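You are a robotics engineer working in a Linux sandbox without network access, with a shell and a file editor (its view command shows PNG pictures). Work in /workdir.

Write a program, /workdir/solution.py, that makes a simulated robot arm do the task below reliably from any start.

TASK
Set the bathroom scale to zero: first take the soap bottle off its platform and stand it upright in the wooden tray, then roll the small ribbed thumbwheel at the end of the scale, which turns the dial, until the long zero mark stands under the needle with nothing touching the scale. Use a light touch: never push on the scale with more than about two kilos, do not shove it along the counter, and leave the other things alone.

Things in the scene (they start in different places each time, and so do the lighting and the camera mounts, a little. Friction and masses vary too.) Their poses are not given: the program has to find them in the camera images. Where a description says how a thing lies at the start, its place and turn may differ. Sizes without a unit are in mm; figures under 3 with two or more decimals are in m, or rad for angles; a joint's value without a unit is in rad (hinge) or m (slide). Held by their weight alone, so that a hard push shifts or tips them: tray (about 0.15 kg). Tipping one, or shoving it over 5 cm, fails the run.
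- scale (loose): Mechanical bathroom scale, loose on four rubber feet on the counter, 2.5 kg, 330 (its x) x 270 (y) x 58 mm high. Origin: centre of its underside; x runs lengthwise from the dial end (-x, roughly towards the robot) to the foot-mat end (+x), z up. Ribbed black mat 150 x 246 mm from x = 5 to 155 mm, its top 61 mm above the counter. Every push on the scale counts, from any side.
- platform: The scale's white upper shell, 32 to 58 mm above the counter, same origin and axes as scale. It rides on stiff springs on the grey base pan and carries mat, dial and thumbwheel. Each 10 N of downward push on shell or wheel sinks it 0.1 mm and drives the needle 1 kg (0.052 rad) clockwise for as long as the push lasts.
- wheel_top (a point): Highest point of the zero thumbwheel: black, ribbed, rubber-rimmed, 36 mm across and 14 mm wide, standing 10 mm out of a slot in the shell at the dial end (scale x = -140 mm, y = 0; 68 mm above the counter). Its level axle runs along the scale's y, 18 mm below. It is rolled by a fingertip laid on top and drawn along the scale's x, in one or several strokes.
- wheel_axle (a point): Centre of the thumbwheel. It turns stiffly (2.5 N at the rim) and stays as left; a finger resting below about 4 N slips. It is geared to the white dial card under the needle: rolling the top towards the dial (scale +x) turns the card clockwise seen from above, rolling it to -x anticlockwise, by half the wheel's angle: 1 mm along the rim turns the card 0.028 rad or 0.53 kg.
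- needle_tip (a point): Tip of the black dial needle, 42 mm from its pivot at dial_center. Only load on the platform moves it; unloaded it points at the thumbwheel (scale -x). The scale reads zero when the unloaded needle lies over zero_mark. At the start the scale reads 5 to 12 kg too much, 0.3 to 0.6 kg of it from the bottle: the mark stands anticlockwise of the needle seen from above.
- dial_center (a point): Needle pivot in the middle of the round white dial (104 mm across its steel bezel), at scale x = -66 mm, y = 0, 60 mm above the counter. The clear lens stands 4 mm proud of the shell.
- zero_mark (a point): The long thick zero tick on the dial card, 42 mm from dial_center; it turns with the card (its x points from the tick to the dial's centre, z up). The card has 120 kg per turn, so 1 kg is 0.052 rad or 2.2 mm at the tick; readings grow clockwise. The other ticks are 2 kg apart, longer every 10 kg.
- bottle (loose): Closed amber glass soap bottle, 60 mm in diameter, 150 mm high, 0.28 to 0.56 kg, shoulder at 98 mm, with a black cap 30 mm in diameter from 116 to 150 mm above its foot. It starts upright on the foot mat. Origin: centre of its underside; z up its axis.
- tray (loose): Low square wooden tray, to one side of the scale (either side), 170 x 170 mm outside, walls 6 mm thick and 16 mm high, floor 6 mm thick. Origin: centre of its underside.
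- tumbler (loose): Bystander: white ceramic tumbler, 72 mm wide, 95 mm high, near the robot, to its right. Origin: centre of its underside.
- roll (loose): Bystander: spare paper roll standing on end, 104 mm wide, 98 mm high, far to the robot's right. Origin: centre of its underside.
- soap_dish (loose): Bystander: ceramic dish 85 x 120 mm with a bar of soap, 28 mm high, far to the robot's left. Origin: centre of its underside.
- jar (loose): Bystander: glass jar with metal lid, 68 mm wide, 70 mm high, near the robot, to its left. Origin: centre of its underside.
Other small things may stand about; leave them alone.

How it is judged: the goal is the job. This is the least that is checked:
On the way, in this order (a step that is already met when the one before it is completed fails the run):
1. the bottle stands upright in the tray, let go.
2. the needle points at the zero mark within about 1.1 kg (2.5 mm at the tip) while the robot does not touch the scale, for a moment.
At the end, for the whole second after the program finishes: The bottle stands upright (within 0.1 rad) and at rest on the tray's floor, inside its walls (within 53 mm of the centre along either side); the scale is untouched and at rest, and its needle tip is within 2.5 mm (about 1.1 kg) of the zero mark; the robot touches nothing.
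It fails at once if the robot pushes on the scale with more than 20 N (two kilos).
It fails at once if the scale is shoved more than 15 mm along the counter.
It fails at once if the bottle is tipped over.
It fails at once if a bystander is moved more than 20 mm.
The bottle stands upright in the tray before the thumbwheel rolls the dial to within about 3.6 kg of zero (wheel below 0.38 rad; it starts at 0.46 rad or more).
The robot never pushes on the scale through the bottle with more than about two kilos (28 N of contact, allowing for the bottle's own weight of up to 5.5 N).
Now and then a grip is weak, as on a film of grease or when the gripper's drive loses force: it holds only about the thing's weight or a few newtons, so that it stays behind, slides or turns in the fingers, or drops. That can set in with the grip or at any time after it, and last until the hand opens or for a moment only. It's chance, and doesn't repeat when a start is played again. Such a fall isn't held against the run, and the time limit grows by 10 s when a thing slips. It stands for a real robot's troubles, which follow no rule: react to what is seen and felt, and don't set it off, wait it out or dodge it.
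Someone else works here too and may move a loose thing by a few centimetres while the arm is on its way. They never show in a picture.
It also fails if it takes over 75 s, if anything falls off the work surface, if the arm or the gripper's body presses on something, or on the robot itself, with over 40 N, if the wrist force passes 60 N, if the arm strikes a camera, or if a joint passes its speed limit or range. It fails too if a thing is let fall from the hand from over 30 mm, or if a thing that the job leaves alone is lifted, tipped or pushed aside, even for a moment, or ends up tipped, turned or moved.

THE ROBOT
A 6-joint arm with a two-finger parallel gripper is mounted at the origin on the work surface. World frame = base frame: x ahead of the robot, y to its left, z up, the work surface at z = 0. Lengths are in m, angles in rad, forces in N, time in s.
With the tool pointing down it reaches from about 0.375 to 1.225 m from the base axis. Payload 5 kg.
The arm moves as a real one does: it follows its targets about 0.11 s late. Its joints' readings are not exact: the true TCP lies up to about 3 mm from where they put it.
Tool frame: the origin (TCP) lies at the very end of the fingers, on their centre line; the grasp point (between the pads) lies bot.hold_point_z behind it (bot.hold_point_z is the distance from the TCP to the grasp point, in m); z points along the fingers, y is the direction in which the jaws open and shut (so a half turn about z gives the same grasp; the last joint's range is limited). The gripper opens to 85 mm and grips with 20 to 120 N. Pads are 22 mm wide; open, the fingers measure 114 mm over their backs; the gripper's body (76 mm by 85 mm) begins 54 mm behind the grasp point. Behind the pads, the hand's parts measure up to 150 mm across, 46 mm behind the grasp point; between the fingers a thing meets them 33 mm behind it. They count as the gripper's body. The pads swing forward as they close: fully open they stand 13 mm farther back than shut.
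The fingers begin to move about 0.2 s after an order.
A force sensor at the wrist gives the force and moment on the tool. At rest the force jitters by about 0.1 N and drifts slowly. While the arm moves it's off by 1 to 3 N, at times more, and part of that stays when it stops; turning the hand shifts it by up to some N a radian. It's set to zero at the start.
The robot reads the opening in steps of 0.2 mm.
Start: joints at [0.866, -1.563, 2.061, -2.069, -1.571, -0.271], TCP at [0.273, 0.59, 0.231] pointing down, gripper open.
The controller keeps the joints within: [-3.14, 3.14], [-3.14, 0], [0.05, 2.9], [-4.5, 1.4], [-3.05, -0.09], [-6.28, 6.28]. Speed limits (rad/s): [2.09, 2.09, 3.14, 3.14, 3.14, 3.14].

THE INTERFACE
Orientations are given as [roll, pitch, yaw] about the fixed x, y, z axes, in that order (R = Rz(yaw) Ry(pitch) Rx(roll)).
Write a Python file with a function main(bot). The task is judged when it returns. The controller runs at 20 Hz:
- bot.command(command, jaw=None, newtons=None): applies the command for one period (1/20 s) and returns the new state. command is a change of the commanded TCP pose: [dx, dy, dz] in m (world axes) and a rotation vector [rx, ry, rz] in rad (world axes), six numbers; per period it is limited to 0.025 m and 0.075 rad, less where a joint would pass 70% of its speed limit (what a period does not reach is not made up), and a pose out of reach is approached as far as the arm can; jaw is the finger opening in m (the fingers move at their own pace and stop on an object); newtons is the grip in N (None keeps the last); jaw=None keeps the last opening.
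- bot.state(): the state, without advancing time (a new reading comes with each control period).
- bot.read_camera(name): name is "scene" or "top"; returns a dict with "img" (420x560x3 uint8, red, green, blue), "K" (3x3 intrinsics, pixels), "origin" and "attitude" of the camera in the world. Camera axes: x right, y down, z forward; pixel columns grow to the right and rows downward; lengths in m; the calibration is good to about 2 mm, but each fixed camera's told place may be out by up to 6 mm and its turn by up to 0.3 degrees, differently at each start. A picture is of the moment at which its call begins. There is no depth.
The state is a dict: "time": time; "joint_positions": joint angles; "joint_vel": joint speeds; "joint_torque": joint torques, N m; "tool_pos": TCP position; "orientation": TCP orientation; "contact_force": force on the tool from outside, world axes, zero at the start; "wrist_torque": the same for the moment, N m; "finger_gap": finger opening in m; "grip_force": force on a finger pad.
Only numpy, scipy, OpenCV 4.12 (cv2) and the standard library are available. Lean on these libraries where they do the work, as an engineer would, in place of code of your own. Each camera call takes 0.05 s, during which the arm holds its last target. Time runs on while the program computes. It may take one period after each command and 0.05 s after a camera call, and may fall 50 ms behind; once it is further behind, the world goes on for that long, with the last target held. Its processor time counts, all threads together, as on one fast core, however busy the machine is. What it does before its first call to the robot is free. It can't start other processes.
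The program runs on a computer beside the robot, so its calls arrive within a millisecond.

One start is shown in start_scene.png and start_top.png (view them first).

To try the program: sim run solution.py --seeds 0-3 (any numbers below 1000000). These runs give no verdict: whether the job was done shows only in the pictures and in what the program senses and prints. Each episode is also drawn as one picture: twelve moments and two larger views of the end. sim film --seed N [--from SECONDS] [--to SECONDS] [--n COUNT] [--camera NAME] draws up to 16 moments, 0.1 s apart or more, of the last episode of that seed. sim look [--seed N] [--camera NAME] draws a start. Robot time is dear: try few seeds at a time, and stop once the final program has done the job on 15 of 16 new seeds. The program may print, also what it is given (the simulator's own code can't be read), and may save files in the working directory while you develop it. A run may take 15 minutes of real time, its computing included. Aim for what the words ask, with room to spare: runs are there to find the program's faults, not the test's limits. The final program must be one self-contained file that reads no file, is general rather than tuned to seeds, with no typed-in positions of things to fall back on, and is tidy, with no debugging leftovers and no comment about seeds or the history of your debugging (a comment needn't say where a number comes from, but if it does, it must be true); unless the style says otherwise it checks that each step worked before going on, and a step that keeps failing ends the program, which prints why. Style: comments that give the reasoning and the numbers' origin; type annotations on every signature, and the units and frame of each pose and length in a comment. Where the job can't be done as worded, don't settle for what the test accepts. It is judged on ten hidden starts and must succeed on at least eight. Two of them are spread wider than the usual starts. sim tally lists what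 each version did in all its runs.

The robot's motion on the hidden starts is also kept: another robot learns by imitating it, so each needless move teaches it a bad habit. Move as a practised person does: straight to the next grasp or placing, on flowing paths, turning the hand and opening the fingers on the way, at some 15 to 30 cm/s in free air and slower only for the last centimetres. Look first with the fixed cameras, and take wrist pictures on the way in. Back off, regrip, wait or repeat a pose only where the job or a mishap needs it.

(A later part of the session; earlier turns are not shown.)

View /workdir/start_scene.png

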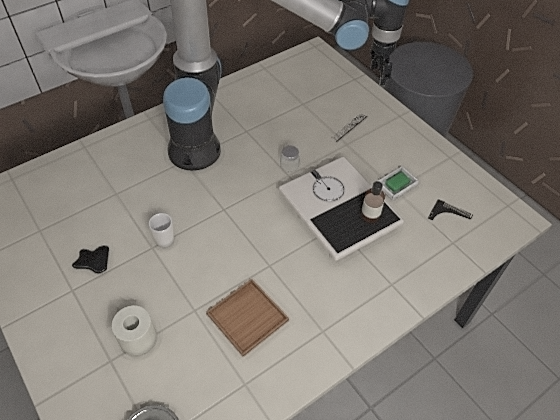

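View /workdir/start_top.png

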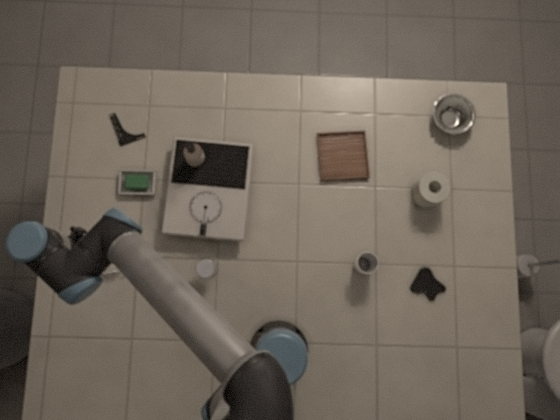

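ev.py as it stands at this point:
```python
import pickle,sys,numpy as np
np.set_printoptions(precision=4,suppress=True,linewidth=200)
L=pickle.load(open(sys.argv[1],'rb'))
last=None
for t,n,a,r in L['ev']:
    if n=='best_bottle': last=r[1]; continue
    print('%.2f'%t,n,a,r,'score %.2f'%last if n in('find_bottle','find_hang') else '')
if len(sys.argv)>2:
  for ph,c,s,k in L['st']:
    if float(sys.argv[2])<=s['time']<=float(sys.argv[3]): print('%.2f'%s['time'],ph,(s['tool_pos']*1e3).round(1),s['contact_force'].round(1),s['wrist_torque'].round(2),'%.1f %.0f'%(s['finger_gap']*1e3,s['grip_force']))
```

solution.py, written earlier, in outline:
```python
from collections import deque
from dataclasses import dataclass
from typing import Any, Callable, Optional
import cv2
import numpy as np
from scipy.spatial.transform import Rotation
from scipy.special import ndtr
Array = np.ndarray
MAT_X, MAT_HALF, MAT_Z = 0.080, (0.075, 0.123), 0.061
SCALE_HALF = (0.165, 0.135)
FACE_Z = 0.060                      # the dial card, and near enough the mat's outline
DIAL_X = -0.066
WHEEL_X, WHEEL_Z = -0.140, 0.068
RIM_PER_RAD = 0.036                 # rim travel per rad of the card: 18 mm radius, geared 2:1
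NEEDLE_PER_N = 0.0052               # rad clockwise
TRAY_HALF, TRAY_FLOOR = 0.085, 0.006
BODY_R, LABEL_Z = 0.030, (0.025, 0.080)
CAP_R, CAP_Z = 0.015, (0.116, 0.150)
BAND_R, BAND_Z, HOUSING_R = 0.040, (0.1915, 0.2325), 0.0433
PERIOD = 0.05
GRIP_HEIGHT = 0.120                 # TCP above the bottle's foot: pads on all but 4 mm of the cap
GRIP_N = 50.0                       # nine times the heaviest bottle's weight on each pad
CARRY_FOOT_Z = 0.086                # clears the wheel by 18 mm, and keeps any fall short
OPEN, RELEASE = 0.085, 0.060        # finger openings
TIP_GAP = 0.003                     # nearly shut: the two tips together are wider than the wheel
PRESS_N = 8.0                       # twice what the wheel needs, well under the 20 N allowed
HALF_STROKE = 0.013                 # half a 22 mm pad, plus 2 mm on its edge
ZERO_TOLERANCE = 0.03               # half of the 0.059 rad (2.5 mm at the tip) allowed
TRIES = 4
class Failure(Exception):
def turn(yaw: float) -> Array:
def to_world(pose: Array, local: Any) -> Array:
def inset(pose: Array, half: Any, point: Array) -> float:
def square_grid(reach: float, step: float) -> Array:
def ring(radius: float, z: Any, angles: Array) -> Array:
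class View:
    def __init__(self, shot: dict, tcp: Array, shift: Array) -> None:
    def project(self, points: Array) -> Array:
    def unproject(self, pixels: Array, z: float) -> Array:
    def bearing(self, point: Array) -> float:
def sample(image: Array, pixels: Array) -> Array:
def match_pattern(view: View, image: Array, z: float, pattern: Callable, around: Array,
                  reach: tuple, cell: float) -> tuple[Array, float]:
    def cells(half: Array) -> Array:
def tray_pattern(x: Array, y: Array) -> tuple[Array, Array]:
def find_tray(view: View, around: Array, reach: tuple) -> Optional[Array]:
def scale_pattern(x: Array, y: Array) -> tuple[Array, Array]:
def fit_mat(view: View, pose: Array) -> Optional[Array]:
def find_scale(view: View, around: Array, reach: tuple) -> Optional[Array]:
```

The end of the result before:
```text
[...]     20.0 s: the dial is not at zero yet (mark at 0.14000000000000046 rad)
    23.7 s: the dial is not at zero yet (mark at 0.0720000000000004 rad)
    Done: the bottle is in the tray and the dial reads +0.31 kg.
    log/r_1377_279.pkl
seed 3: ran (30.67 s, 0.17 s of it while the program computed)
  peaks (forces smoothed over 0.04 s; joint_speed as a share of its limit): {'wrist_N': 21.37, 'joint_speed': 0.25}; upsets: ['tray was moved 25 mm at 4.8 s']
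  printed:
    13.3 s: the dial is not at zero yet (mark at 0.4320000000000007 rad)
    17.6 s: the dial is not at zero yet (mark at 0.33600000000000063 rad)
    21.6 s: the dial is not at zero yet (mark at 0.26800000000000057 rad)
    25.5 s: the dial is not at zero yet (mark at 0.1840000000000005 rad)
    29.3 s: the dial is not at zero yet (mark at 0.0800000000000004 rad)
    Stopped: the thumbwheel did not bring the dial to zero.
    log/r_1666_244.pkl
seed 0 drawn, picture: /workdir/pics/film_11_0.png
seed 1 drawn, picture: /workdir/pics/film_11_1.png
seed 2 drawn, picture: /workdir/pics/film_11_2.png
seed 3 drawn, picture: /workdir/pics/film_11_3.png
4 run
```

```bash
cd /workdir; python3 ev.py log/r_1405_359.pkl 5.5 14 | awk '!/^(1[5-9]|2[0-9]|3[0-9])\./'; python3 ev.py log/r_1399_565.pkl | head -150
```

```text
0.05 find_scale survey [ 0.5807 -0.079   0.1081] 
0.05 find_tray survey [0.55 0.23 0.1 ] 
0.05 find_bottle survey [ 0.6657 -0.0769  0.061 ] score 2.42
0.10 survey () (array([ 0.5807, -0.079 ,  0.1081]), array([0.55, 0.23, 0.1 ]), array([ 0.6657, -0.0769,  0.061 ])) 
2.40 find_band_shift grasp_bottle [0.2 1.3] 
2.40 find_bottle grasp_bottle [ 0.6617 -0.0749  0.061 ] score 2.58
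2.65 find_band_shift grasp_bottle [0.5 1.6] 
2.65 find_bottle grasp_bottle [ 0.6617 -0.0749  0.061 ] score 2.58
2.90 find_band_shift grasp_bottle [0.7 1.6] 
2.90 find_bottle grasp_bottle [ 0.6612 -0.0754  0.061 ] score 2.51
3.15 find_band_shift grasp_bottle [0.9 1.8] 
3.15 find_bottle grasp_bottle [ 0.6602 -0.0754  0.061 ] score 2.52
3.40 find_band_shift grasp_bottle [1.  1.9] 
3.40 find_bottle grasp_bottle [ 0.6597 -0.0754  0.061 ] score 2.48
3.65 find_band_shift grasp_bottle [0.7 1.8] 
3.65 find_bottle grasp_bottle [ 0.6597 -0.0754  0.061 ] score 2.28
4.10 grasp_bottle () True 
4.40 find_band_shift carry_bottle [0.7 1.7] 
4.40 find_hang carry_bottle 0.11499999999999999 score 1.97
5.50 find_band_shift carry_bottle [0.4 1.5] 
5.50 find_tray carry_bottle [0.545 0.245 0.1  ] 
5.50 find_hang carry_bottle None score 0.64
5.75 find_band_shift carry_bottle [0.3 1.5] 
5.75 find_tray carry_bottle [ 0.545  0.245 -0.   ] 
5.75 find_hang carry_bottle 0.11499999999999999 score 1.11
6.00 find_band_shift carry_bottle [0.1 1.2] 
6.00 find_tray carry_bottle [ 0.545  0.245 -0.   ] 
6.00 find_hang carry_bottle None score 0.98
6.25 find_band_shift carry_bottle [-0.   1.1] 
6.25 find_tray carry_bottle [0.545 0.24  0.1  ] 
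6.25 find_hang carry_bottle 0.11499999999999999 score 1.31
6.50 find_band_shift carry_bottle [-0.   1.1] 
6.50 find_tray carry_bottle [0.545 0.24  0.1  ] 
6.50 find_hang carry_bottle 0.11499999999999999 score 1.17
6.75 find_band_shift carry_bottle [-0.1  1.1] 
6.75 find_tray carry_bottle [0.545 0.24  0.1  ] 
6.75 find_hang carry_bottle 0.11499999999999999 score 1.00
7.70 set_down (0.006, 0.12) None 
7.70 carry_bottle () None 
8.00 find_band_shift leave_bottle [0.1 1.1] 
8.00 find_bottle leave_bottle [0.5442 0.2529 0.006 ] score 1.61
8.05 leave_bottle () True 
9.00 find_band_shift hover_over_wheel [0.4 1.3] 
9.00 find_scale hover_over_wheel [ 0.5755 -0.0721  0.1131] 
9.00 read_dial hover_over_wheel 0.45600000000000074 
9.25 find_band_shift hover_over_wheel [0.5 1.5] 
9.25 find_scale hover_over_wheel [ 0.5744 -0.0724  0.1129] 
9.25 read_dial hover_over_wheel 0.45600000000000074 
9.50 find_band_shift hover_over_wheel [0.8 1.5] 
9.50 find_scale hover_over_wheel [ 0.5737 -0.0722  0.1137] 
9.50 read_dial hover_over_wheel 0.45600000000000074 
9.75 find_band_shift hover_over_wheel [0.9 1.4] 
9.75 find_scale hover_over_wheel [ 0.5732 -0.073   0.1138] 
9.75 read_dial hover_over_wheel 0.45600000000000074 
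10.00 find_band_shift hover_over_wheel [1.  1.5] 
10.00 find_scale hover_over_wheel [ 0.5731 -0.0732  0.1136] 
10.00 read_dial hover_over_wheel 0.45600000000000074 
10.25 find_band_shift hover_over_wheel [0.8 1.5] 
10.25 find_scale hover_over_wheel [ 0.5731 -0.0732  0.1141] 
10.25 read_dial hover_over_wheel 0.45200000000000073 
10.30 hover_over_wheel (np.float64(0.186),) 0.45600000000000074 
12.20 touch_wheel () -0.12914520298840768 
12.70 find_band_shift roll_wheel [0.8 1.4] 
12.70 read_dial roll_wheel 0.44800000000000073 
12.85 find_band_shift roll_wheel [0.8 1.5] 
12.85 read_dial roll_wheel 0.44800000000000073 
13.00 find_band_shift roll_wheel [1.  1.4] 
13.00 read_dial roll_wheel 0.4280000000000007 
13.15 roll_wheel (0.45600000000000074, -0.12914520298840768, 8.0) None 
13.45 find_band_shift lift_and_read [0.9 1.5] 
13.45 find_scale lift_and_read [ 0.5731 -0.0732  0.1139] 
13.45 read_dial lift_and_read 0.38000000000000067 
13.70 find_band_shift lift_and_read [1.  1.5] 
13.70 find_scale lift_and_read [ 0.5729 -0.0734  0.1139] 
13.70 read_dial lift_and_read 0.37600000000000067 
13.95 find_band_shift lift_and_read [1.  1.5] 
13.95 find_scale lift_and_read [ 0.5729 -0.0734  0.114 ] 
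13.95 read_dial lift_and_read 0.37600000000000067 
14.00 lift_and_read () 0.37600000000000067 
14.20 find_band_shift hover_over_wheel [0.9 1.4] 
14.20 find_scale hover_over_wheel [ 0.5729 -0.0734  0.1138] 
14.20 read_dial hover_over_wheel 0.37600000000000067 
14.45 find_band_shift hover_over_wheel [1.  1.5] 
14.45 find_scale hover_over_wheel [ 0.5729 -0.0735  0.114 ] 
14.45 read_dial hover_over_wheel 0.37600000000000067 
14.55 hover_over_wheel (np.float64(0.10792089867625394),) 0.37600000000000067 
5.50 carry_bottle [600.9  87.8 205.6] [ 0.1 -2.8 -4.6] [-0.35 -0.06 -0.01] 28.7 51
5.60 carry_bottle [593.3 108.6 205.6] [-0.2 -1.4 -4.6] [-0.2   0.15 -0.01] 28.7 50
5.65 carry_bottle [590.2 117.7 205.6] [ 0.6 -1.4 -4. ] [-0.23 -0.18 -0.01] 28.7 51
5.70 carry_bottle [586.4 128.5 205.6] [ 0.2 -0.4 -4.2] [0.03 0.07 0.  ] 28.7 50
5.75 carry_bottle [582.5 139.3 205.6] [ 1.  -2.6 -4.3] [-0.31 -0.06 -0.01] 28.7 51
5.85 carry_bottle [574.9 160.3 205.6] [ 0.4 -1.9 -5. ] [-0.25  0.12 -0.01] 28.7 50
5.90 carry_bottle [571.7 169.4 205.6] [ 1.  -2.2 -3.8] [-0.15 -0.15  0.  ] 28.7 51
5.95 carry_bottle [568.  179.8 205.6] [ 1.   0.5 -4.1] [0.16 0.12 0.01] 28.7 50
6.00 carry_bottle [564.5 189.5 205.5] [ 1.1 -0.3 -3.4] [-0.11  0.05 -0.01] 28.7 50
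6.10 carry_bottle [558.5 206.2 203.4] [-0.2 -0.1 -3.6] [-0.05  0.2   0.  ] 28.7 50
6.15 carry_bottle [556.6 212.4 201.1] [ 0.5 -0.  -2.7] [ 0.01 -0.1  -0.01] 28.7 51
6.20 carry_bottle [554.3 218.8 197. ] [-0.1  0.4 -3.4] [ 0.15  0.08 -0.01] 28.7 50
6.25 carry_bottle [552.3 224.5 191.7] [-0.7 -0.5 -2.8] [ 0.02  0.11 -0.  ] 28.7 50
6.35 carry_bottle [548.7 233.2 178.6] [-1.2 -0.4 -4.5] [-0.01  0.31 -0.  ] 28.7 50
6.40 carry_bottle [547.8 236.2 172.9] [ 0.3  0.1 -4.1] [ 0.08 -0.03 -0.01] 28.7 50
6.45 carry_bottle [547.  238.9 166. ] [ 0.2  0.7 -5. ] [0.13 0.01 0.01] 28.7 50
6.50 carry_bottle [546.1 240.9 159.4] [-1.1 -0.2 -4.9] [0.04 0.15 0.  ] 28.7 50
6.60 carry_bottle [544.9 243.4 147.9] [-0.8 -0.5 -5.6] [0.01 0.22 0.  ] 28.7 50
6.65 carry_bottle [544.8 244.1 144. ] [ 0.9 -0.1 -4.7] [ 0.07 -0.02 -0.01] 28.7 50
6.70 carry_bottle [544.7 244.5 140.1] [ 1.2 -0.  -4.9] [ 0.04 -0.01 -0.  ] 28.7 50
6.75 carry_bottle [544.6 244.7 137. ] [ 0.1 -0.2 -5. ] [0.02 0.08 0.  ] 28.7 50
6.85 carry_bottle [544.5 244.9 132.6] [ 0.4 -0.3 -5. ] [0.   0.09 0.02] 28.7 50
6.90 set_down [544.5 244.9 131.6] [ 0.1 -0.2 -4.2] [ 0.01  0.01 -0.  ] 28.7 50
6.95 set_down [544.6 244.9 130.7] [ 0.1 -0.1 -4.6] [ 0.01  0.04 -0.  ] 28.7 50
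7.00 set_down [544.6 244.9 130. ] [ 0.1  0.  -4.7] [0.01 0.03 0.01] 28.7 50
7.05 set_down [544.6 244.9 129.5] [ 0.3 -0.4 -4.5] [ 0.02  0.03 -0.01] 28.7 50
7.10 set_down [544.6 245.  129. ] [ 0.2  0.  -4.5] [ 0.01  0.04 -0.01] 28.7 50
7.15 set_down [544.6 245.  128.5] [ 0.2 -0.  -4.5] [ 0.01  0.04 -0.01] 28.7 50
7.20 set_down [544.6 245.  128. ] [ 0.2  0.  -4.6] [ 0.01  0.01 -0.  ] 28.7 50
7.25 set_down [544.6 245.  127.5] [ 0.2 -0.  -5. ] [ 0.    0.04 -0.01] 28.7 50
7.30 set_down [544.6 245.  127. ] [ 0.4 -0.1 -4.8] [-0.01  0.03 -0.  ] 28.7 50
7.35 set_down [544.6 245.  126.5] [ 0.5 -0.1 -4.5] [ 0.01  0.01 -0.01] 28.7 50
7.40 set_down [544.8 245.  126.1] [ 0.1 -1.2  3.2] [-0.25  0.04 -0.  ] 28.7 51
7.45 set_down [545.1 245.  126. ] [ 0.  -1.6  6.6] [-0.36  0.12 -0.02] 28.7 51
7.50 set_down [545.2 245.  126.1] [ 0.  -1.3  2.8] [-0.22  0.14 -0.02] 28.7 51
7.55 set_down [545.  244.9 126.1] [ 0.1 -1.   1.2] [-0.19  0.1   0.  ] 28.7 51
7.60 set_down [544.9 244.9 126.1] [ 0.2 -1.   0.7] [-0.18  0.08 -0.01] 28.7 51
7.65 set_down [544.8 244.9 126.1] [ 0.6 -0.6 -1.4] [-0.29 -0.02 -0.02] 34.6 1
7.70 set_down [544.7 244.9 126.1] [ 0.5 -0.2 -0. ] [ 0.01 -0.02 -0.01] 42.0 0
7.75 leave_bottle [544.7 244.9 126.1] [ 0.4 -0.1 -0.5] [-0.   -0.03  0.  ] 49.4 0
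7.80 leave_bottle [544.6 244.9 126.7] [ 0.6  0.1 -0.9] [-0.01 -0.03 -0.01] 56.7 0
7.85 leave_bottle [544.6 244.9 128.6] [ 0.7 -0.2 -1. ] [-0.01 -0.03  0.  ] 59.9 0
7.90 leave_bottle [544.5 244.9 132.1] [ 0.3  0.4 -0.9] [ 0.02 -0.02  0.01] 60.0 0
7.95 leave_bottle [544.5 244.9 137.3] [-0.   0.  -0.9] [-0.02  0.    0.01] 60.0 0
8.00 leave_bottle [544.5 244.9 144.1] [-0.3 -0.4 -0.5] [-0.   -0.   -0.01] 60.0 0
8.10 hover_over_wheel [545.1 245.  156.9] [1.  0.2 0.2] [ 0.   -0.1  -0.01] 60.0 0
8.15 hover_over_wheel [544.7 244.9 162.1] [-0.8 -0.7 -0.9] [-0.02  0.04 -0.01] 60.0 0
8.20 hover_over_wheel [544.8 245.  168.2] [-0.2  0.1  0.9] [ 0.01 -0.02 -0.  ] 60.0 0
8.25 hover_over_wheel [544.9 244.9 173.3] [ 0.6 -0.3  0.8] [ 0.04 -0.04  0.  ] 60.0 0
8.30 hover_over_wheel [544.8 244.2 177.2] [0.9 0.5 0.6] [ 0.13 -0.04 -0.01] 60.0 0
8.35 hover_over_wheel [544.2 242.4 180.1] [0.1 0.2 0.9] [ 0.12 -0.06  0.  ] 60.0 0
8.40 hover_over_wheel [543.1 239.  182.2] [0.5 0.7 0.7] [ 0.16 -0.04 -0.  ] 54.1 0
8.45 hover_over_wheel [541.6 233.9 183.7] [-0.   0.9  0.5] [ 0.15 -0.06 -0.02] 46.7 0
8.50 hover_over_wheel [539.5 227.2 184.6] [ 0.6  1.2 -0. ] [ 0.15 -0.05  0.  ] 39.4 0
8.55 hover_over_wheel [537.  218.8 185.3] [ 0.8  0.7 -0.3] [ 0.15 -0.05  0.01] 31.8 0
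8.60 hover_over_wheel [533.9 208.7 185.7] [ 0.9  0.4 -0.6] [ 0.15 -0.07 -0.01] 24.3 0
8.65 hover_over_wheel [530.4 197.  185.9] [ 0.4 -1.3 -1. ] [ 0.09 -0.04 -0.02] 16.7 0
8.70 hover_over_wheel [526.5 184.3 186. ] [ 0.3 -0.7  0.3] [ 0.04 -0.02  0.02] 9.2 0
8.75 hover_over_wheel [522.5 171.1 186. ] [1.4 0.3 0.3] [ 0.01 -0.02 -0.  ] 3.4 0
8.80 hover_over_wheel [518.5 157.8 186.1] [ 0.9  0.2 -0.5] [ 0.02 -0.   -0.  ] 3.0 0
8.85 hover_over_wheel [514.4 144.4 186.1] [-0.6  0.3 -1. ] [0.02 0.01 0.  ] 3.0 0
8.90 hover_over_wheel [510.3 131.  186.1] [ 0.3 -0.9 -0.3] [ 0.01 -0.02 -0.02] 3.0 0
8.95 hover_over_wheel [506.2 117.6 186.1] [-1.3 -1.1 -0.6] [0.01 0.01 0.01] 3.0 0
9.00 hover_over_wheel [502.1 104.  186.1] [0.5 1.  0.7] [ 0.27 -0.07  0.01] 3.0 0
9.10 hover_over_wheel [493.9  77.3 186. ] [ 0.4  1.3 -0.4] [ 0.24 -0.08 -0.01] 3.0 0
9.15 hover_over_wheel [489.7  65.5 186.1] [1.5 0.7 0.5] [ 0.12 -0.1  -0.  ] 3.0 0
9.20 hover_over_wheel [484.5  51.8 186.1] [ 0.5 -1.1 -0.5] [-0.02 -0.01  0.01] 3.0 0
9.25 hover_over_wheel [479.1  38.2 186.1] [1.  1.5 0.1] [ 0.23 -0.08  0.  ] 3.0 0
9.35 hover_over_wheel [468.6  12.1 186. ] [1.1 1.6 0.4] [ 0.27 -0.05 -0.02] 3.0 0
9.40 hover_over_wheel [464.2   0.4 184.7] [-0.4  0.1  2.3] [ 0.06 -0.06 -0.01] 3.0 0
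9.45 hover_over_wheel [458.9 -12.6 181.6] [ 0.2 -0.8  1.7] [-0.11  0.02  0.  ] 3.0 0
9.50 hover_over_wheel [454.  -24.7 176.9] [-0.4  0.6  2.4] [ 0.1   0.   -0.01] 3.0 0
9.60 hover_over_wheel [445.3 -45.1 162.2] [ 0.7 -0.1  1.6] [ 0.09  0.08 -0.  ] 3.0 0
9.65 hover_over_wheel [442.4 -52.9 154.8] [ 1.4 -1.4  1.7] [-0.04 -0.05 -0.01] 3.0 0
9.70 hover_over_wheel [439.1 -60.7 145.4] [ 0.3 -0.8 -0.4] [-0.12  0.03  0.01] 3.0 0
9.75 hover_over_wheel [436.1 -67.3 135.9] [-0.1 -0.7  0.7] [-0.    0.03 -0.01] 3.0 0
9.85 hover_over_wheel [431.3 -77.1 118.1] [-0.4  0.2  0.3] [ 0.05  0.08 -0.01] 3.0 0
9.90 hover_over_wheel [430.2 -80.7 111.4] [-0.3 -0.2  0.2] [-0.07 -0.03 -0.01] 3.0 0
9.95 hover_over_wheel [428.9 -83.7 103.7] [-0.2 -0.4 -0.9] [-0.1   0.04 -0.01] 3.0 0
10.00 hover_over_wheel [427.8 -85.9  96.7] [-0.   0.3 -0.5] [-0.04  0.03  0.01] 3.0 0
10.10 hover_over_wheel [426.4 -88.4  85.3] [ 0.4 -0.1 -0.3] [ 0.01  0.03 -0.02] 3.0 0
10.15 hover_over_wheel [426.2 -89.1  81.6] [ 0.5  0.2 -0.6] [-0.05 -0.02 -0.01] 3.0 0
10.20 hover_over_wheel [426.  -89.5  78.3] [-0.  -0.1 -0.9] [-0.04 -0.01  0.01] 3.0 0
10.25 hover_over_wheel [425.8 -89.7  75.8] [-0.3 -0.2 -0.3] [-0.02 -0.01 -0.  ] 3.0 0
10.35 touch_wheel [425.7 -89.9  72.9] [ 0.3 -0.5 -0.4] [-0. -0.  0.] 3.0 0
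10.40 touch_wheel [425.7 -89.9  72.5] [ 0.2 -0.1 -0.1] [-0.02 -0.02  0.01] 3.0 0
10.45 touch_wheel [425.8 -89.9  72.3] [ 0.3 -0.1 -0.1] [-0.   -0.02 -0.  ] 3.0 0
10.50 touch_wheel [425.8 -89.9  72.1] [ 0.4 -0.1  0.2] [-0.01 -0.02  0.  ] 3.0 0
10.55 touch_wheel [425.8 -90.   72. ] [ 0.4 -0.1  0.1] [ 0.01 -0.03 -0.01] 3.0 0
10.60 touch_wheel [425.8 -90.   71.9] [ 0.5 -0.1  0.3] [ 0.   -0.01 -0.  ] 3.0 0
10.65 touch_wheel [425.8 -90.   71.7] [ 0.4 -0.2  0.2] [-0.   -0.02 -0.01] 3.0 0
10.70 touch_wheel [425.8 -90.   71.6] [ 0.5 -0.2  0.2] [ 0.   -0.01  0.  ] 3.0 0
10.75 touch_wheel [425.8 -90.   71.4] [ 0.1 -0.2  0.2] [-0.   -0.01 -0.01] 3.0 0
10.80 touch_wheel [425.8 -90.   71.2] [ 0.2 -0.3  0.1] [ 0.   -0.01 -0.01] 3.0 0
10.85 touch_wheel [425.8 -90.   71. ] [ 0.2 -0.2  0. ] [ 0.01 -0.01 -0.  ] 3.0 0
10.90 touch_wheel [425.8 -90.   70.8] [ 0.4 -0.1  0.2] [-0.   -0.01 -0.  ] 3.0 0
10.95 touch_wheel [425.8 -90.   70.6] [ 0.4 -0.2  0. ] [ 0.01 -0.02  0.  ] 3.0 0
11.00 touch_wheel [425.8 -90.   70.4] [ 0.5 -0.1 -0.1] [-0.01 -0.01 -0.  ] 3.0 0
11.05 touch_wheel [425.8 -90.   70.2] [ 0.5 -0.1  0. ] [-0.   -0.02  0.01] 3.0 0
11.10 touch_wheel [425.8 -90.   70. ] [ 0.3 -0.4 -0. ] [-0.   -0.    0.01] 3.0 0
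11.15 touch_wheel [425.8 -90.   69.8] [ 0.2 -0.2 -0.2] [-0.01  0.01  0.02] 3.0 0
11.20 touch_wheel [425.8 -90.   69.6] [ 0.2 -0.1 -0.2] [-0.01 -0.   -0.  ] 3.0 0
11.25 touch_wheel [425.8 -90.   69.4] [ 0.2 -0.2 -0.1] [-0.01 -0.    0.  ] 3.0 0
11.30 touch_wheel [425.8 -90.   69.2] [ 0.1 -0.3  0. ] [ 0.02 -0.    0.01] 3.0 0
11.35 touch_wheel [425.8 -90.   69. ] [ 0.  -0.2 -0.1] [-0.02  0.    0.  ] 3.0 0
11.40 touch_wheel [425.8 -90.   68.8] [ 0.  -0.3  0. ] [ 0.01 -0.01 -0.03] 3.0 0
11.45 touch_wheel [425.8 -90.   68.6] [ 0.  -0.2 -0.2] [-0.01 -0.02  0.  ] 3.0 0
11.50 touch_wheel [425.8 -90.   68.4] [ 0.1 -0.1 -0.4] [0.01 0.   0.01] 3.0 0
11.55 touch_wheel [425.8 -90.   68.2] [ 0.3 -0.  -0.1] [-0.   -0.02 -0.  ] 3.0 0
11.60 touch_wheel [425.8 -90.   68. ] [ 0.1 -0.2 -0.1] [-0.   -0.   -0.01] 3.0 0
11.65 touch_wheel [425.8 -90.   67.8] [ 0.2 -0.1  0.1] [-0.01 -0.02  0.02] 3.0 0
11.70 touch_wheel [425.8 -90.   67.6] [ 0.2 -0.3 -0.2] [-0.  0.  0.] 3.0 0
11.75 touch_wheel [425.8 -90.   67.4] [ 0.3 -0.4 -0. ] [ 0.01 -0.    0.  ] 3.0 0
11.80 touch_wheel [425.8 -90.   67.2] [ 0.4 -0.1  0. ] [-0.   -0.   -0.01] 3.0 0
11.85 touch_wheel [425.8 -90.   67. ] [ 0.2 -0.3 -0. ] [-0.01 -0.02  0.01] 3.0 0
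11.90 touch_wheel [425.8 -90.   66.8] [ 0.5 -0.3 -0.2] [ 0.   -0.01  0.  ] 3.0 0
11.95 touch_wheel [425.8 -90.   66.6] [ 0.6 -0.3 -0.3] [ 0.01 -0.02 -0.01] 3.0 0
12.00 touch_wheel [425.8 -90.   66.4] [ 0.5 -0.3 -0.1] [-0.   -0.03  0.  ] 3.0 0
12.05 touch_wheel [425.8 -90.   66.2] [ 0.3 -0.2 -0.3] [-0.03 -0.01 -0.  ] 3.0 0
12.10 touch_wheel [425.8 -90.   66. ] [ 0.4 -0.3  0. ] [ 0.01 -0.03  0.  ] 3.0 0
12.15 touch_wheel [425.8 -90.   65.8] [ 0.6 -0.2  0.8] [ 0.01 -0.03 -0.  ] 3.0 0
12.20 touch_wheel [425.9 -90.   65.6] [ 0.4 -0.   1.8] [ 0.06 -0.02  0.01] 3.0 1
12.25 roll_wheel [425.9 -90.   65.5] [0.2 0.4 2.7] [ 0.09  0.03 -0.  ] 3.0 1
12.30 roll_wheel [426.  -90.   65.3] [-0.2  0.5  3.4] [0.13 0.07 0.  ] 3.0 2
12.35 roll_wheel [426.  -90.1  65.3] [-0.1  0.6  4. ] [0.19 0.11 0.  ] 3.0 2
12.40 roll_wheel [426.  -90.1  65.2] [-0.5  0.7  4.6] [ 0.19  0.14 -0.  ] 3.0 2
12.45 roll_wheel [426.  -90.1  65.2] [-0.6  0.7  4.9] [ 0.23  0.16 -0.01] 3.0 2
12.50 roll_wheel [426.  -90.1  65.1] [-0.4  0.8  5.3] [0.23 0.18 0.01] 3.0 2
12.55 roll_wheel [426.1 -90.1  65.1] [-0.5  0.9  5.5] [0.25 0.18 0.  ] 3.0 3
12.60 roll_wheel [426.1 -90.1  65.1] [-0.4  0.9  5.7] [ 0.26  0.2  -0.  ] 3.0 3
12.65 roll_wheel [426.1 -90.1  65.1] [-0.6  1.   5.9] [ 0.28  0.23 -0.  ] 3.0 3
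12.70 roll_wheel [426.1 -90.1  65. ] [-1.   0.9  6.1] [0.29 0.31 0.  ] 3.0 3
12.80 roll_wheel [426.5 -90.   64.9] [-4.2  0.9  7.7] [ 0.2   1.22 -0.  ] 3.0 4
12.85 roll_wheel [426.7 -90.   64.9] [-6.8  0.2  8.9] [ 0.05  1.94 -0.02] 3.0 5
12.95 roll_wheel [427.7 -89.9  64.9] [-8.1 -0.2 11.6] [-0.01  2.34 -0.04] 3.0 7
13.00 roll_wheel [428.  -89.9  64.9] [-9.6 -0.7 13.4] [-0.13  2.8  -0.05] 3.0 8
13.10 roll_wheel [429.1 -89.9  65. ] [-10.    0.8  16.8] [ 0.16  2.93 -0.06] 3.0 10
13.15 roll_wheel [429.3 -89.9  65.1] [-9.8  0.7 17.4] [ 0.22  2.89 -0.04] 3.0 10
13.20 lift_and_read [429.4 -89.9  65.2] [-9.6  0.8 16.6] [ 0.19  2.78 -0.04] 3.0 9
13.25 lift_and_read [429.3 -89.8  65.6] [-6.  -0.1  8.3] [ 0.01  1.78 -0.04] 3.0 5
13.30 lift_and_read [429.2 -89.6  66.8] [ 0.6 -0.4 -1.2] [ 0.01 -0.01 -0.01] 3.0 0
13.35 lift_and_read [429.1 -89.5  69.2] [ 0.6 -0.3 -0.6] [ 0.01 -0.01 -0.01] 3.0 0
13.40 lift_and_read [429.1 -89.5  72.9] [ 0.3 -0.1 -0.9] [-0. -0.  0.] 3.0 0
13.45 lift_and_read [429.1 -89.5  77.8] [ 0.1  0.5 -0.2] [ 0.01 -0.02 -0.01] 3.0 0
13.55 lift_and_read [429.5 -89.7  88.7] [ 0.5 -0.   0.2] [-0.05 -0.07 -0.01] 3.0 0
13.60 lift_and_read [429.4 -89.6  92.7] [ 0.1 -0.  -0.6] [ 0.01 -0.   -0.02] 3.0 0
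13.65 lift_and_read [429.4 -89.6  96.8] [-0.1 -0.3  0.1] [-0.01 -0.02 -0.  ] 3.0 0
13.70 lift_and_read [429.4 -89.6 100.1] [ 0.4 -0.3  0.1] [-0.01 -0.02  0.  ] 3.0 0
13.80 lift_and_read [429.5 -89.7 104.6] [ 0.2 -0.6  0.5] [-0.01 -0.03 -0.01] 3.0 0
13.85 lift_and_read [429.4 -89.6 105.8] [ 0.1 -0.1  0.2] [ 0.01 -0.01 -0.01] 3.0 0
13.90 lift_and_read [429.4 -89.6 106.8] [ 0.  -0.2  0.4] [ 0.01 -0.01  0.01] 3.0 0
13.95 lift_and_read [429.4 -89.6 107.3] [-0.2 -0.1  0.2] [ 0.02 -0.01 -0.  ] 3.0 0
0.05 find_scale survey [0.5845 0.3053 0.1202] 
0.05 find_tray survey [ 0.58  -0.125 -0.   ] 
0.05 find_bottle survey [0.627  0.3304 0.061 ] score 3.15
0.10 survey () (array([0.5845, 0.3053, 0.1202]), array([ 0.58 , -0.125, -0.   ]), array([0.627 , 0.3304, 0.061 ])) 
1.26 find_band_shift grasp_bottle [-0.   4.7] 
1.26 find_bottle grasp_bottle [0.6145 0.3434 0.061 ] score 3.07
1.51 find_band_shift grasp_bottle [-0.2  4.7] 
1.51 find_bottle grasp_bottle [0.615  0.3429 0.061 ] score 2.95
1.76 find_band_shift grasp_bottle [-0.4  4.6] 
1.76 find_bottle grasp_bottle [0.615  0.3439 0.061 ] score 2.84
2.01 find_band_shift grasp_bottle [-0.6  4.6] 
2.01 find_bottle grasp_bottle [0.6155 0.3439 0.061 ] score 2.84
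2.26 find_band_shift grasp_bottle [-0.   4.5] 
2.26 find_bottle grasp_bottle [0.6155 0.3439 0.061 ] score 2.74
2.51 find_band_shift grasp_bottle [-0.1  4.5] 
2.51 find_bottle grasp_bottle [0.6155 0.3434 0.061 ] score 2.61
2.96 grasp_bottle () True 
3.26 find_band_shift carry_bottle [-0.1  4.5] 
3.26 find_hang carry_bottle 0.11499999999999999 score 1.92
5.01 find_band_shift carry_bottle [1.8 5.2] 
5.01 find_tray carry_bottle [ 0.585 -0.125 -0.   ] 
5.01 find_hang carry_bottle 0.11499999999999999 score 1.43
5.26 find_band_shift carry_bottle [1.6 5.3] 
5.26 find_tray carry_bottle [ 0.58 -0.13 -0.  ] 
5.26 find_hang carry_bottle 0.11499999999999999 score 1.15
5.51 find_band_shift carry_bottle [2.1 5.3] 
5.51 find_tray carry_bottle [ 0.58 -0.13 -0.  ] 
5.51 find_hang carry_bottle 0.11499999999999999 score 1.86
5.76 find_band_shift carry_bottle [2.2 5.3] 
5.76 find_tray carry_bottle [ 0.58 -0.13 -0.  ] 
5.76 find_hang carry_bottle 0.11499999999999999 score 1.95
6.01 find_band_shift carry_bottle [2.6 5.1] 
6.01 find_tray carry_bottle [ 0.58 -0.13 -0.  ] 
6.01 find_hang carry_bottle 0.11499999999999999 score 1.23
6.26 find_band_shift carry_bottle [2.4 5.1] 
6.26 find_tray carry_bottle [ 0.58 -0.13 -0.  ] 
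6.26 find_hang carry_bottle 0.11499999999999999 score 1.52
7.21 set_down (0.006, 0.12) None 
7.21 carry_bottle () None 
7.51 find_band_shift leave_bottle [2.3 5.3] 
7.51 find_bottle leave_bottle [ 0.5749 -0.1219  0.006 ] score 1.77
7.56 leave_bottle () True 
8.81 find_band_shift hover_over_wheel [1.3 4.9] 
8.81 find_scale hover_over_wheel [0.5759 0.304  0.1262] 
8.81 read_dial hover_over_wheel 0.5560000000000008 
9.06 find_band_shift hover_over_wheel [0.7 4.9] 
9.06 find_scale hover_over_wheel [0.5784 0.306  0.1255] 
9.06 read_dial hover_over_wheel 0.5520000000000008 
9.31 find_band_shift hover_over_wheel [0.6 4.6] 
9.31 find_scale hover_over_wheel [0.5796 0.3075 0.1251] 
9.31 read_dial hover_over_wheel 0.5560000000000008 
9.56 find_band_shift hover_over_wheel [0.4 4.4] 
9.56 find_scale hover_over_wheel [0.5806 0.3069 0.1249] 
9.56 read_dial hover_over_wheel 0.5560000000000008 
9.81 find_band_shift hover_over_wheel [0.3 4.5] 
9.81 find_scale hover_over_wheel [0.5812 0.3072 0.1244] 
9.81 read_dial hover_over_wheel 0.5560000000000008 
10.06 find_band_shift hover_over_wheel [0.4 4.2] 
10.06 find_scale hover_over_wheel [0.5815 0.3069 0.1241] 
10.06 read_dial hover_over_wheel 0.5600000000000008 
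10.11 hover_over_wheel (np.float64(0.186),) 0.5560000000000008 
12.31 touch_wheel () 0.03091225762890125 
13.01 find_band_shift roll_wheel [0.4 4.2] 
13.01 read_dial roll_wheel 0.5600000000000008 
13.16 find_band_shift roll_wheel [0.4 4.1] 
13.16 read_dial roll_wheel 0.5600000000000008 
13.31 find_band_shift roll_wheel [0.4 4.2] 
13.31 read_dial roll_wheel 0.5480000000000008 
13.46 find_band_shift roll_wheel [0.4 4.4] 
13.46 read_dial roll_wheel 0.5400000000000008 
13.61 find_band_shift roll_wheel [0.5 4.3] 
13.61 read_dial roll_wheel 0.5360000000000008 
13.76 find_band_shift roll_wheel [0.3 4.2] 
13.76 read_dial roll_wheel 0.5120000000000008 
13.91 find_band_shift roll_wheel [0.4 4.3] 
13.91 read_dial roll_wheel 0.48400000000000076 
14.06 find_band_shift roll_wheel [0.3 4.4] 
14.06 read_dial roll_wheel 0.45200000000000073 
14.21 find_band_shift roll_wheel [0.4 4.3] 
14.21 read_dial roll_wheel 0.4360000000000007 
14.36 find_band_shift roll_wheel [0.4 4.3] 
14.36 read_dial roll_wheel 0.4240000000000007 
14.51 find_band_shift roll_wheel [0.3 4.2] 
14.51 read_dial roll_wheel 0.4080000000000007 
14.66 find_band_shift roll_wheel [0.3 4.4] 
14.66 read_dial roll_wheel 0.4000000000000007 
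14.81 find_band_shift roll_wheel [0.3 4.2] 
14.81 read_dial roll_wheel 0.3880000000000007 
14.96 find_band_shift roll_wheel [0.3 4.2] 
14.96 read_dial roll_wheel 0.36000000000000065 
15.11 find_band_shift roll_wheel [0.3 4.2] 
15.11 read_dial roll_wheel 0.35200000000000065 
15.26 find_band_shift roll_wheel [0.3 4.3] 
15.26 read_dial roll_wheel 0.3280000000000006 
15.41 find_band_shift roll_wheel [0.3 4.4] 
15.41 read_dial roll_wheel 0.3280000000000006 
15.56 find_band_shift roll_wheel [0.3 4.3] 
15.56 read_dial roll_wheel 0.2960000000000006 
15.71 find_band_shift roll_wheel [0.4 4.3] 
15.71 read_dial roll_wheel 0.2760000000000006 
15.91 roll_wheel (0.5560000000000008, 0.03091225762890125, 8.0) None 
16.26 find_band_shift lift_and_read [0.2 4.3] 
16.26 find_scale lift_and_read [0.5823 0.3059 0.1306] 
16.26 read_dial lift_and_read 0.26000000000000056 
16.51 find_band_shift lift_and_read [0.3 4.4] 
16.51 find_scale lift_and_read [0.5823 0.3059 0.1306] 
16.51 read_dial lift_and_read 0.26400000000000057 
16.76 find_band_shift lift_and_read [0.4 4.4] 
16.76 find_scale lift_and_read [0.582  0.3061 0.1309] 
16.76 read_dial lift_and_read 0.26800000000000057 
16.81 lift_and_read () 0.26400000000000057 
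17.01 find_band_shift hover_over_wheel [0.2 4.2] 
17.01 find_scale hover_over_wheel [0.582  0.3061 0.131 ] 
17.01 read_dial hover_over_wheel 0.26400000000000057 
17.26 find_band_shift hover_over_wheel [0.3 4.3] 
17.26 find_scale hover_over_wheel [0.5823 0.3058 0.1309] 
17.26 read_dial hover_over_wheel 0.26000000000000056 
17.36 hover_over_wheel (np.float64(0.10794568024521166),) 0.26200000000000057 
18.81 touch_wheel () -0.365472982504482 
19.66 find_band_shift roll_wheel [0.5 4.2] 
19.66 read_dial roll_wheel 0.26800000000000057 
19.81 find_band_shift roll_wheel [0.4 4.1] 
19.81 read_dial roll_wheel 0.26800000000000057 
19.96 find_band_shift roll_wheel [0.4 4.1] 
19.96 read_dial roll_wheel 0.21600000000000052 
20.11 find_band_shift roll_wheel [0.4 4.2] 
20.11 read_dial roll_wheel 0.16800000000000048 
20.26 find_band_shift roll_wheel [0.3 4.2] 
20.26 read_dial roll_wheel 0.12000000000000044 
20.41 find_band_shift roll_wheel [0.2 4.2] 
20.41 read_dial roll_wheel 0.0760000000000004 
20.56 find_band_shift roll_wheel [0.4 4. ] 
20.56 read_dial roll_wheel 0.04000000000000037 
20.71 find_band_shift roll_wheel [0.2 4.1] 
20.71 read_dial roll_wheel 0.004000000000000337 
20.86 find_band_shift roll_wheel [0.2 4.2] 
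20.86 read_dial roll_wheel -0.007999999999999674 
21.01 roll_wheel (0.26200000000000057, -0.365472982504482, 9.0) None 
21.31 find_band_shift lift_and_read [0.3 4.3] 
21.31 find_scale lift_and_read [0.5827 0.3059 0.1308] 
21.31 read_dial lift_and_read None 
21.56 find_band_shift lift_and_read [0.3 4.2] 
21.56 find_scale lift_and_read [0.5825 0.3056 0.1309] 
21.56 read_dial lift_and_read None 
21.81 find_band_shift lift_and_read [0.3 4.5] 
21.81 find_scale lift_and_read [0.5823 0.3058 0.131 ] 
21.81 read_dial lift_and_read None 
22.06 find_band_shift lift_and_read [0.4 4.3] 
22.06 find_scale lift_and_read [0.5823 0.3059 0.131 ] 
22.06 read_dial lift_and_read None
```

```bash
cd /workdir; cat > b2.py <<'E'
import pickle,glob,numpy as np,cv2,sys
import solution as S
from solution import *
np.set_printoptions(precision=2,suppress=True,linewidth=200)
S.BAND_R,S.BAND_Z=.040,(float(sys.argv[1])-.041,float(sys.argv[1]))
ims=[];A=[]
def tips(v,st,sh):
    pose=np.r_[v.tcp[:2],st['orientation'][2]];w=st['finger_gap']/2+.0075
    return [v.project(to_world(pose,[[x,y,v.tcp[2]+z] for x,y in((-.011,-w),(-.011,w),(.011,w),(.011,-w))])) for z in(0,.035)]
for f in sorted(glob.glob(sys.argv[2])):
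  L=pickle.load(open(f,'rb'));k=0;out=[]
  for n,tag,st,c in L['im']:
    if n!='scene': continue
    v=View(c,st['tool_pos'],np.zeros(2))
    if tag in('carry_bottle','lifted','overtray'):
        sh=find_band_shift(v)
        if sh is None: continue
        v.shift=sh;b=v.tcp-[0,0,.1197]
        for h,s in((.015,.001),(.001,.00025)): b,sc=best_bottle(v,b+np.insert(square_grid(h,s),2,0,axis=1))
        o=(b-v.tcp)[:2]@turn(st['orientation'][2])*1e3;az=v.bearing(b)-st['orientation'][2]
        out.append('%s %.1f|'%(o.round(1),sc)); A.append((o[1],az,sc))
    if tag in('hover_over_wheel','above') and .1<v.tcp[2]<.2 and k<2:
        v.shift=find_band_shift(v);k+=1
        o=v.project(v.tcp).astype(int)-[15,20]
        im=cv2.resize(c['img'][o[1]:o[1]+30,o[0]:o[0]+30],None,fx=10,fy=10,interpolation=cv2.INTER_CUBIC)
        for q in tips(v,st,0): cv2.polylines(im,[((q-o+.5)*10).astype(np.int32)],True,(0,255,0))
        ims.append(im)
  print(f,*out)
A=np.array(A);A=A[A[:,2]>1.4];print(np.linalg.lstsq(np.c_[np.sin(A[:,1]),np.cos(A[:,1])],A[:,0],rcond=None)[:2],len(A))
ims=ims[:24];ims+=[ims[0]*0]*(-len(ims)%6)
cv2.imwrite('a.png',np.vstack([np.hstack(ims[k:k+6]) for k in range(0,len(ims),6)])[...,::-1])
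E
python3 b2.py .214 'log/*'
```

View /workdir/a.png

```text
log/e_0.580_-0.077.pkl [ 3.9 -3.5] 2.2| [ 7.6 -6.6] 2.3|
log/e_0.590_0.301.pkl [ 0.6 -3.3] 2.4| [-0.  -4.3] 2.3|
log/e_0.604_-0.188.pkl [ 1.6 -3.1] 3.1| [ 4.8 -1.8] 2.6|
log/r_1377_279.pkl [10.8  0.1] 3.6| [14.  -3.1] 2.2| [14.4 -2.7] 2.3| [14.1 -1.7] 2.5| [13.9 -2. ] 2.7| [13.1 -1.8] 2.6| [15.3 -2.1] 2.3| [14.9 -3.3] 2.2|
log/r_1399_565.pkl [ 7.7 -5.2] 2.5| [ 2.9 -4.9] 1.9| [ 3.2 -4.4] 2.0| [ 5.4 -7.7] 2.4| [ 4.5 -4.6] 2.3| [ 3.9 -7.5] 1.6| [ 3.7 -6.5] 1.9|
log/r_1405_359.pkl [ 9.1 -4.5] 2.2| [ 4.8 -6.3] 0.9| [ 7.2 -5.8] 1.3| [ 7.6 -6.9] 1.5| [ 9.6 -4.6] 1.8| [ 8.9 -4. ] 1.6| [-0.6 15.2] 1.3|
log/r_1666_244.pkl [ 8.8 -5. ] 2.6| [8.9 0. ] 1.8| [ 6.5 -0.3] 2.0| [ 7.6 -2.8] 2.2| [ 9.1 -1.5] 2.0| [8.7 0.6] 2.3|
(array([5.57, 0.06]), array([116.92])) 31
```

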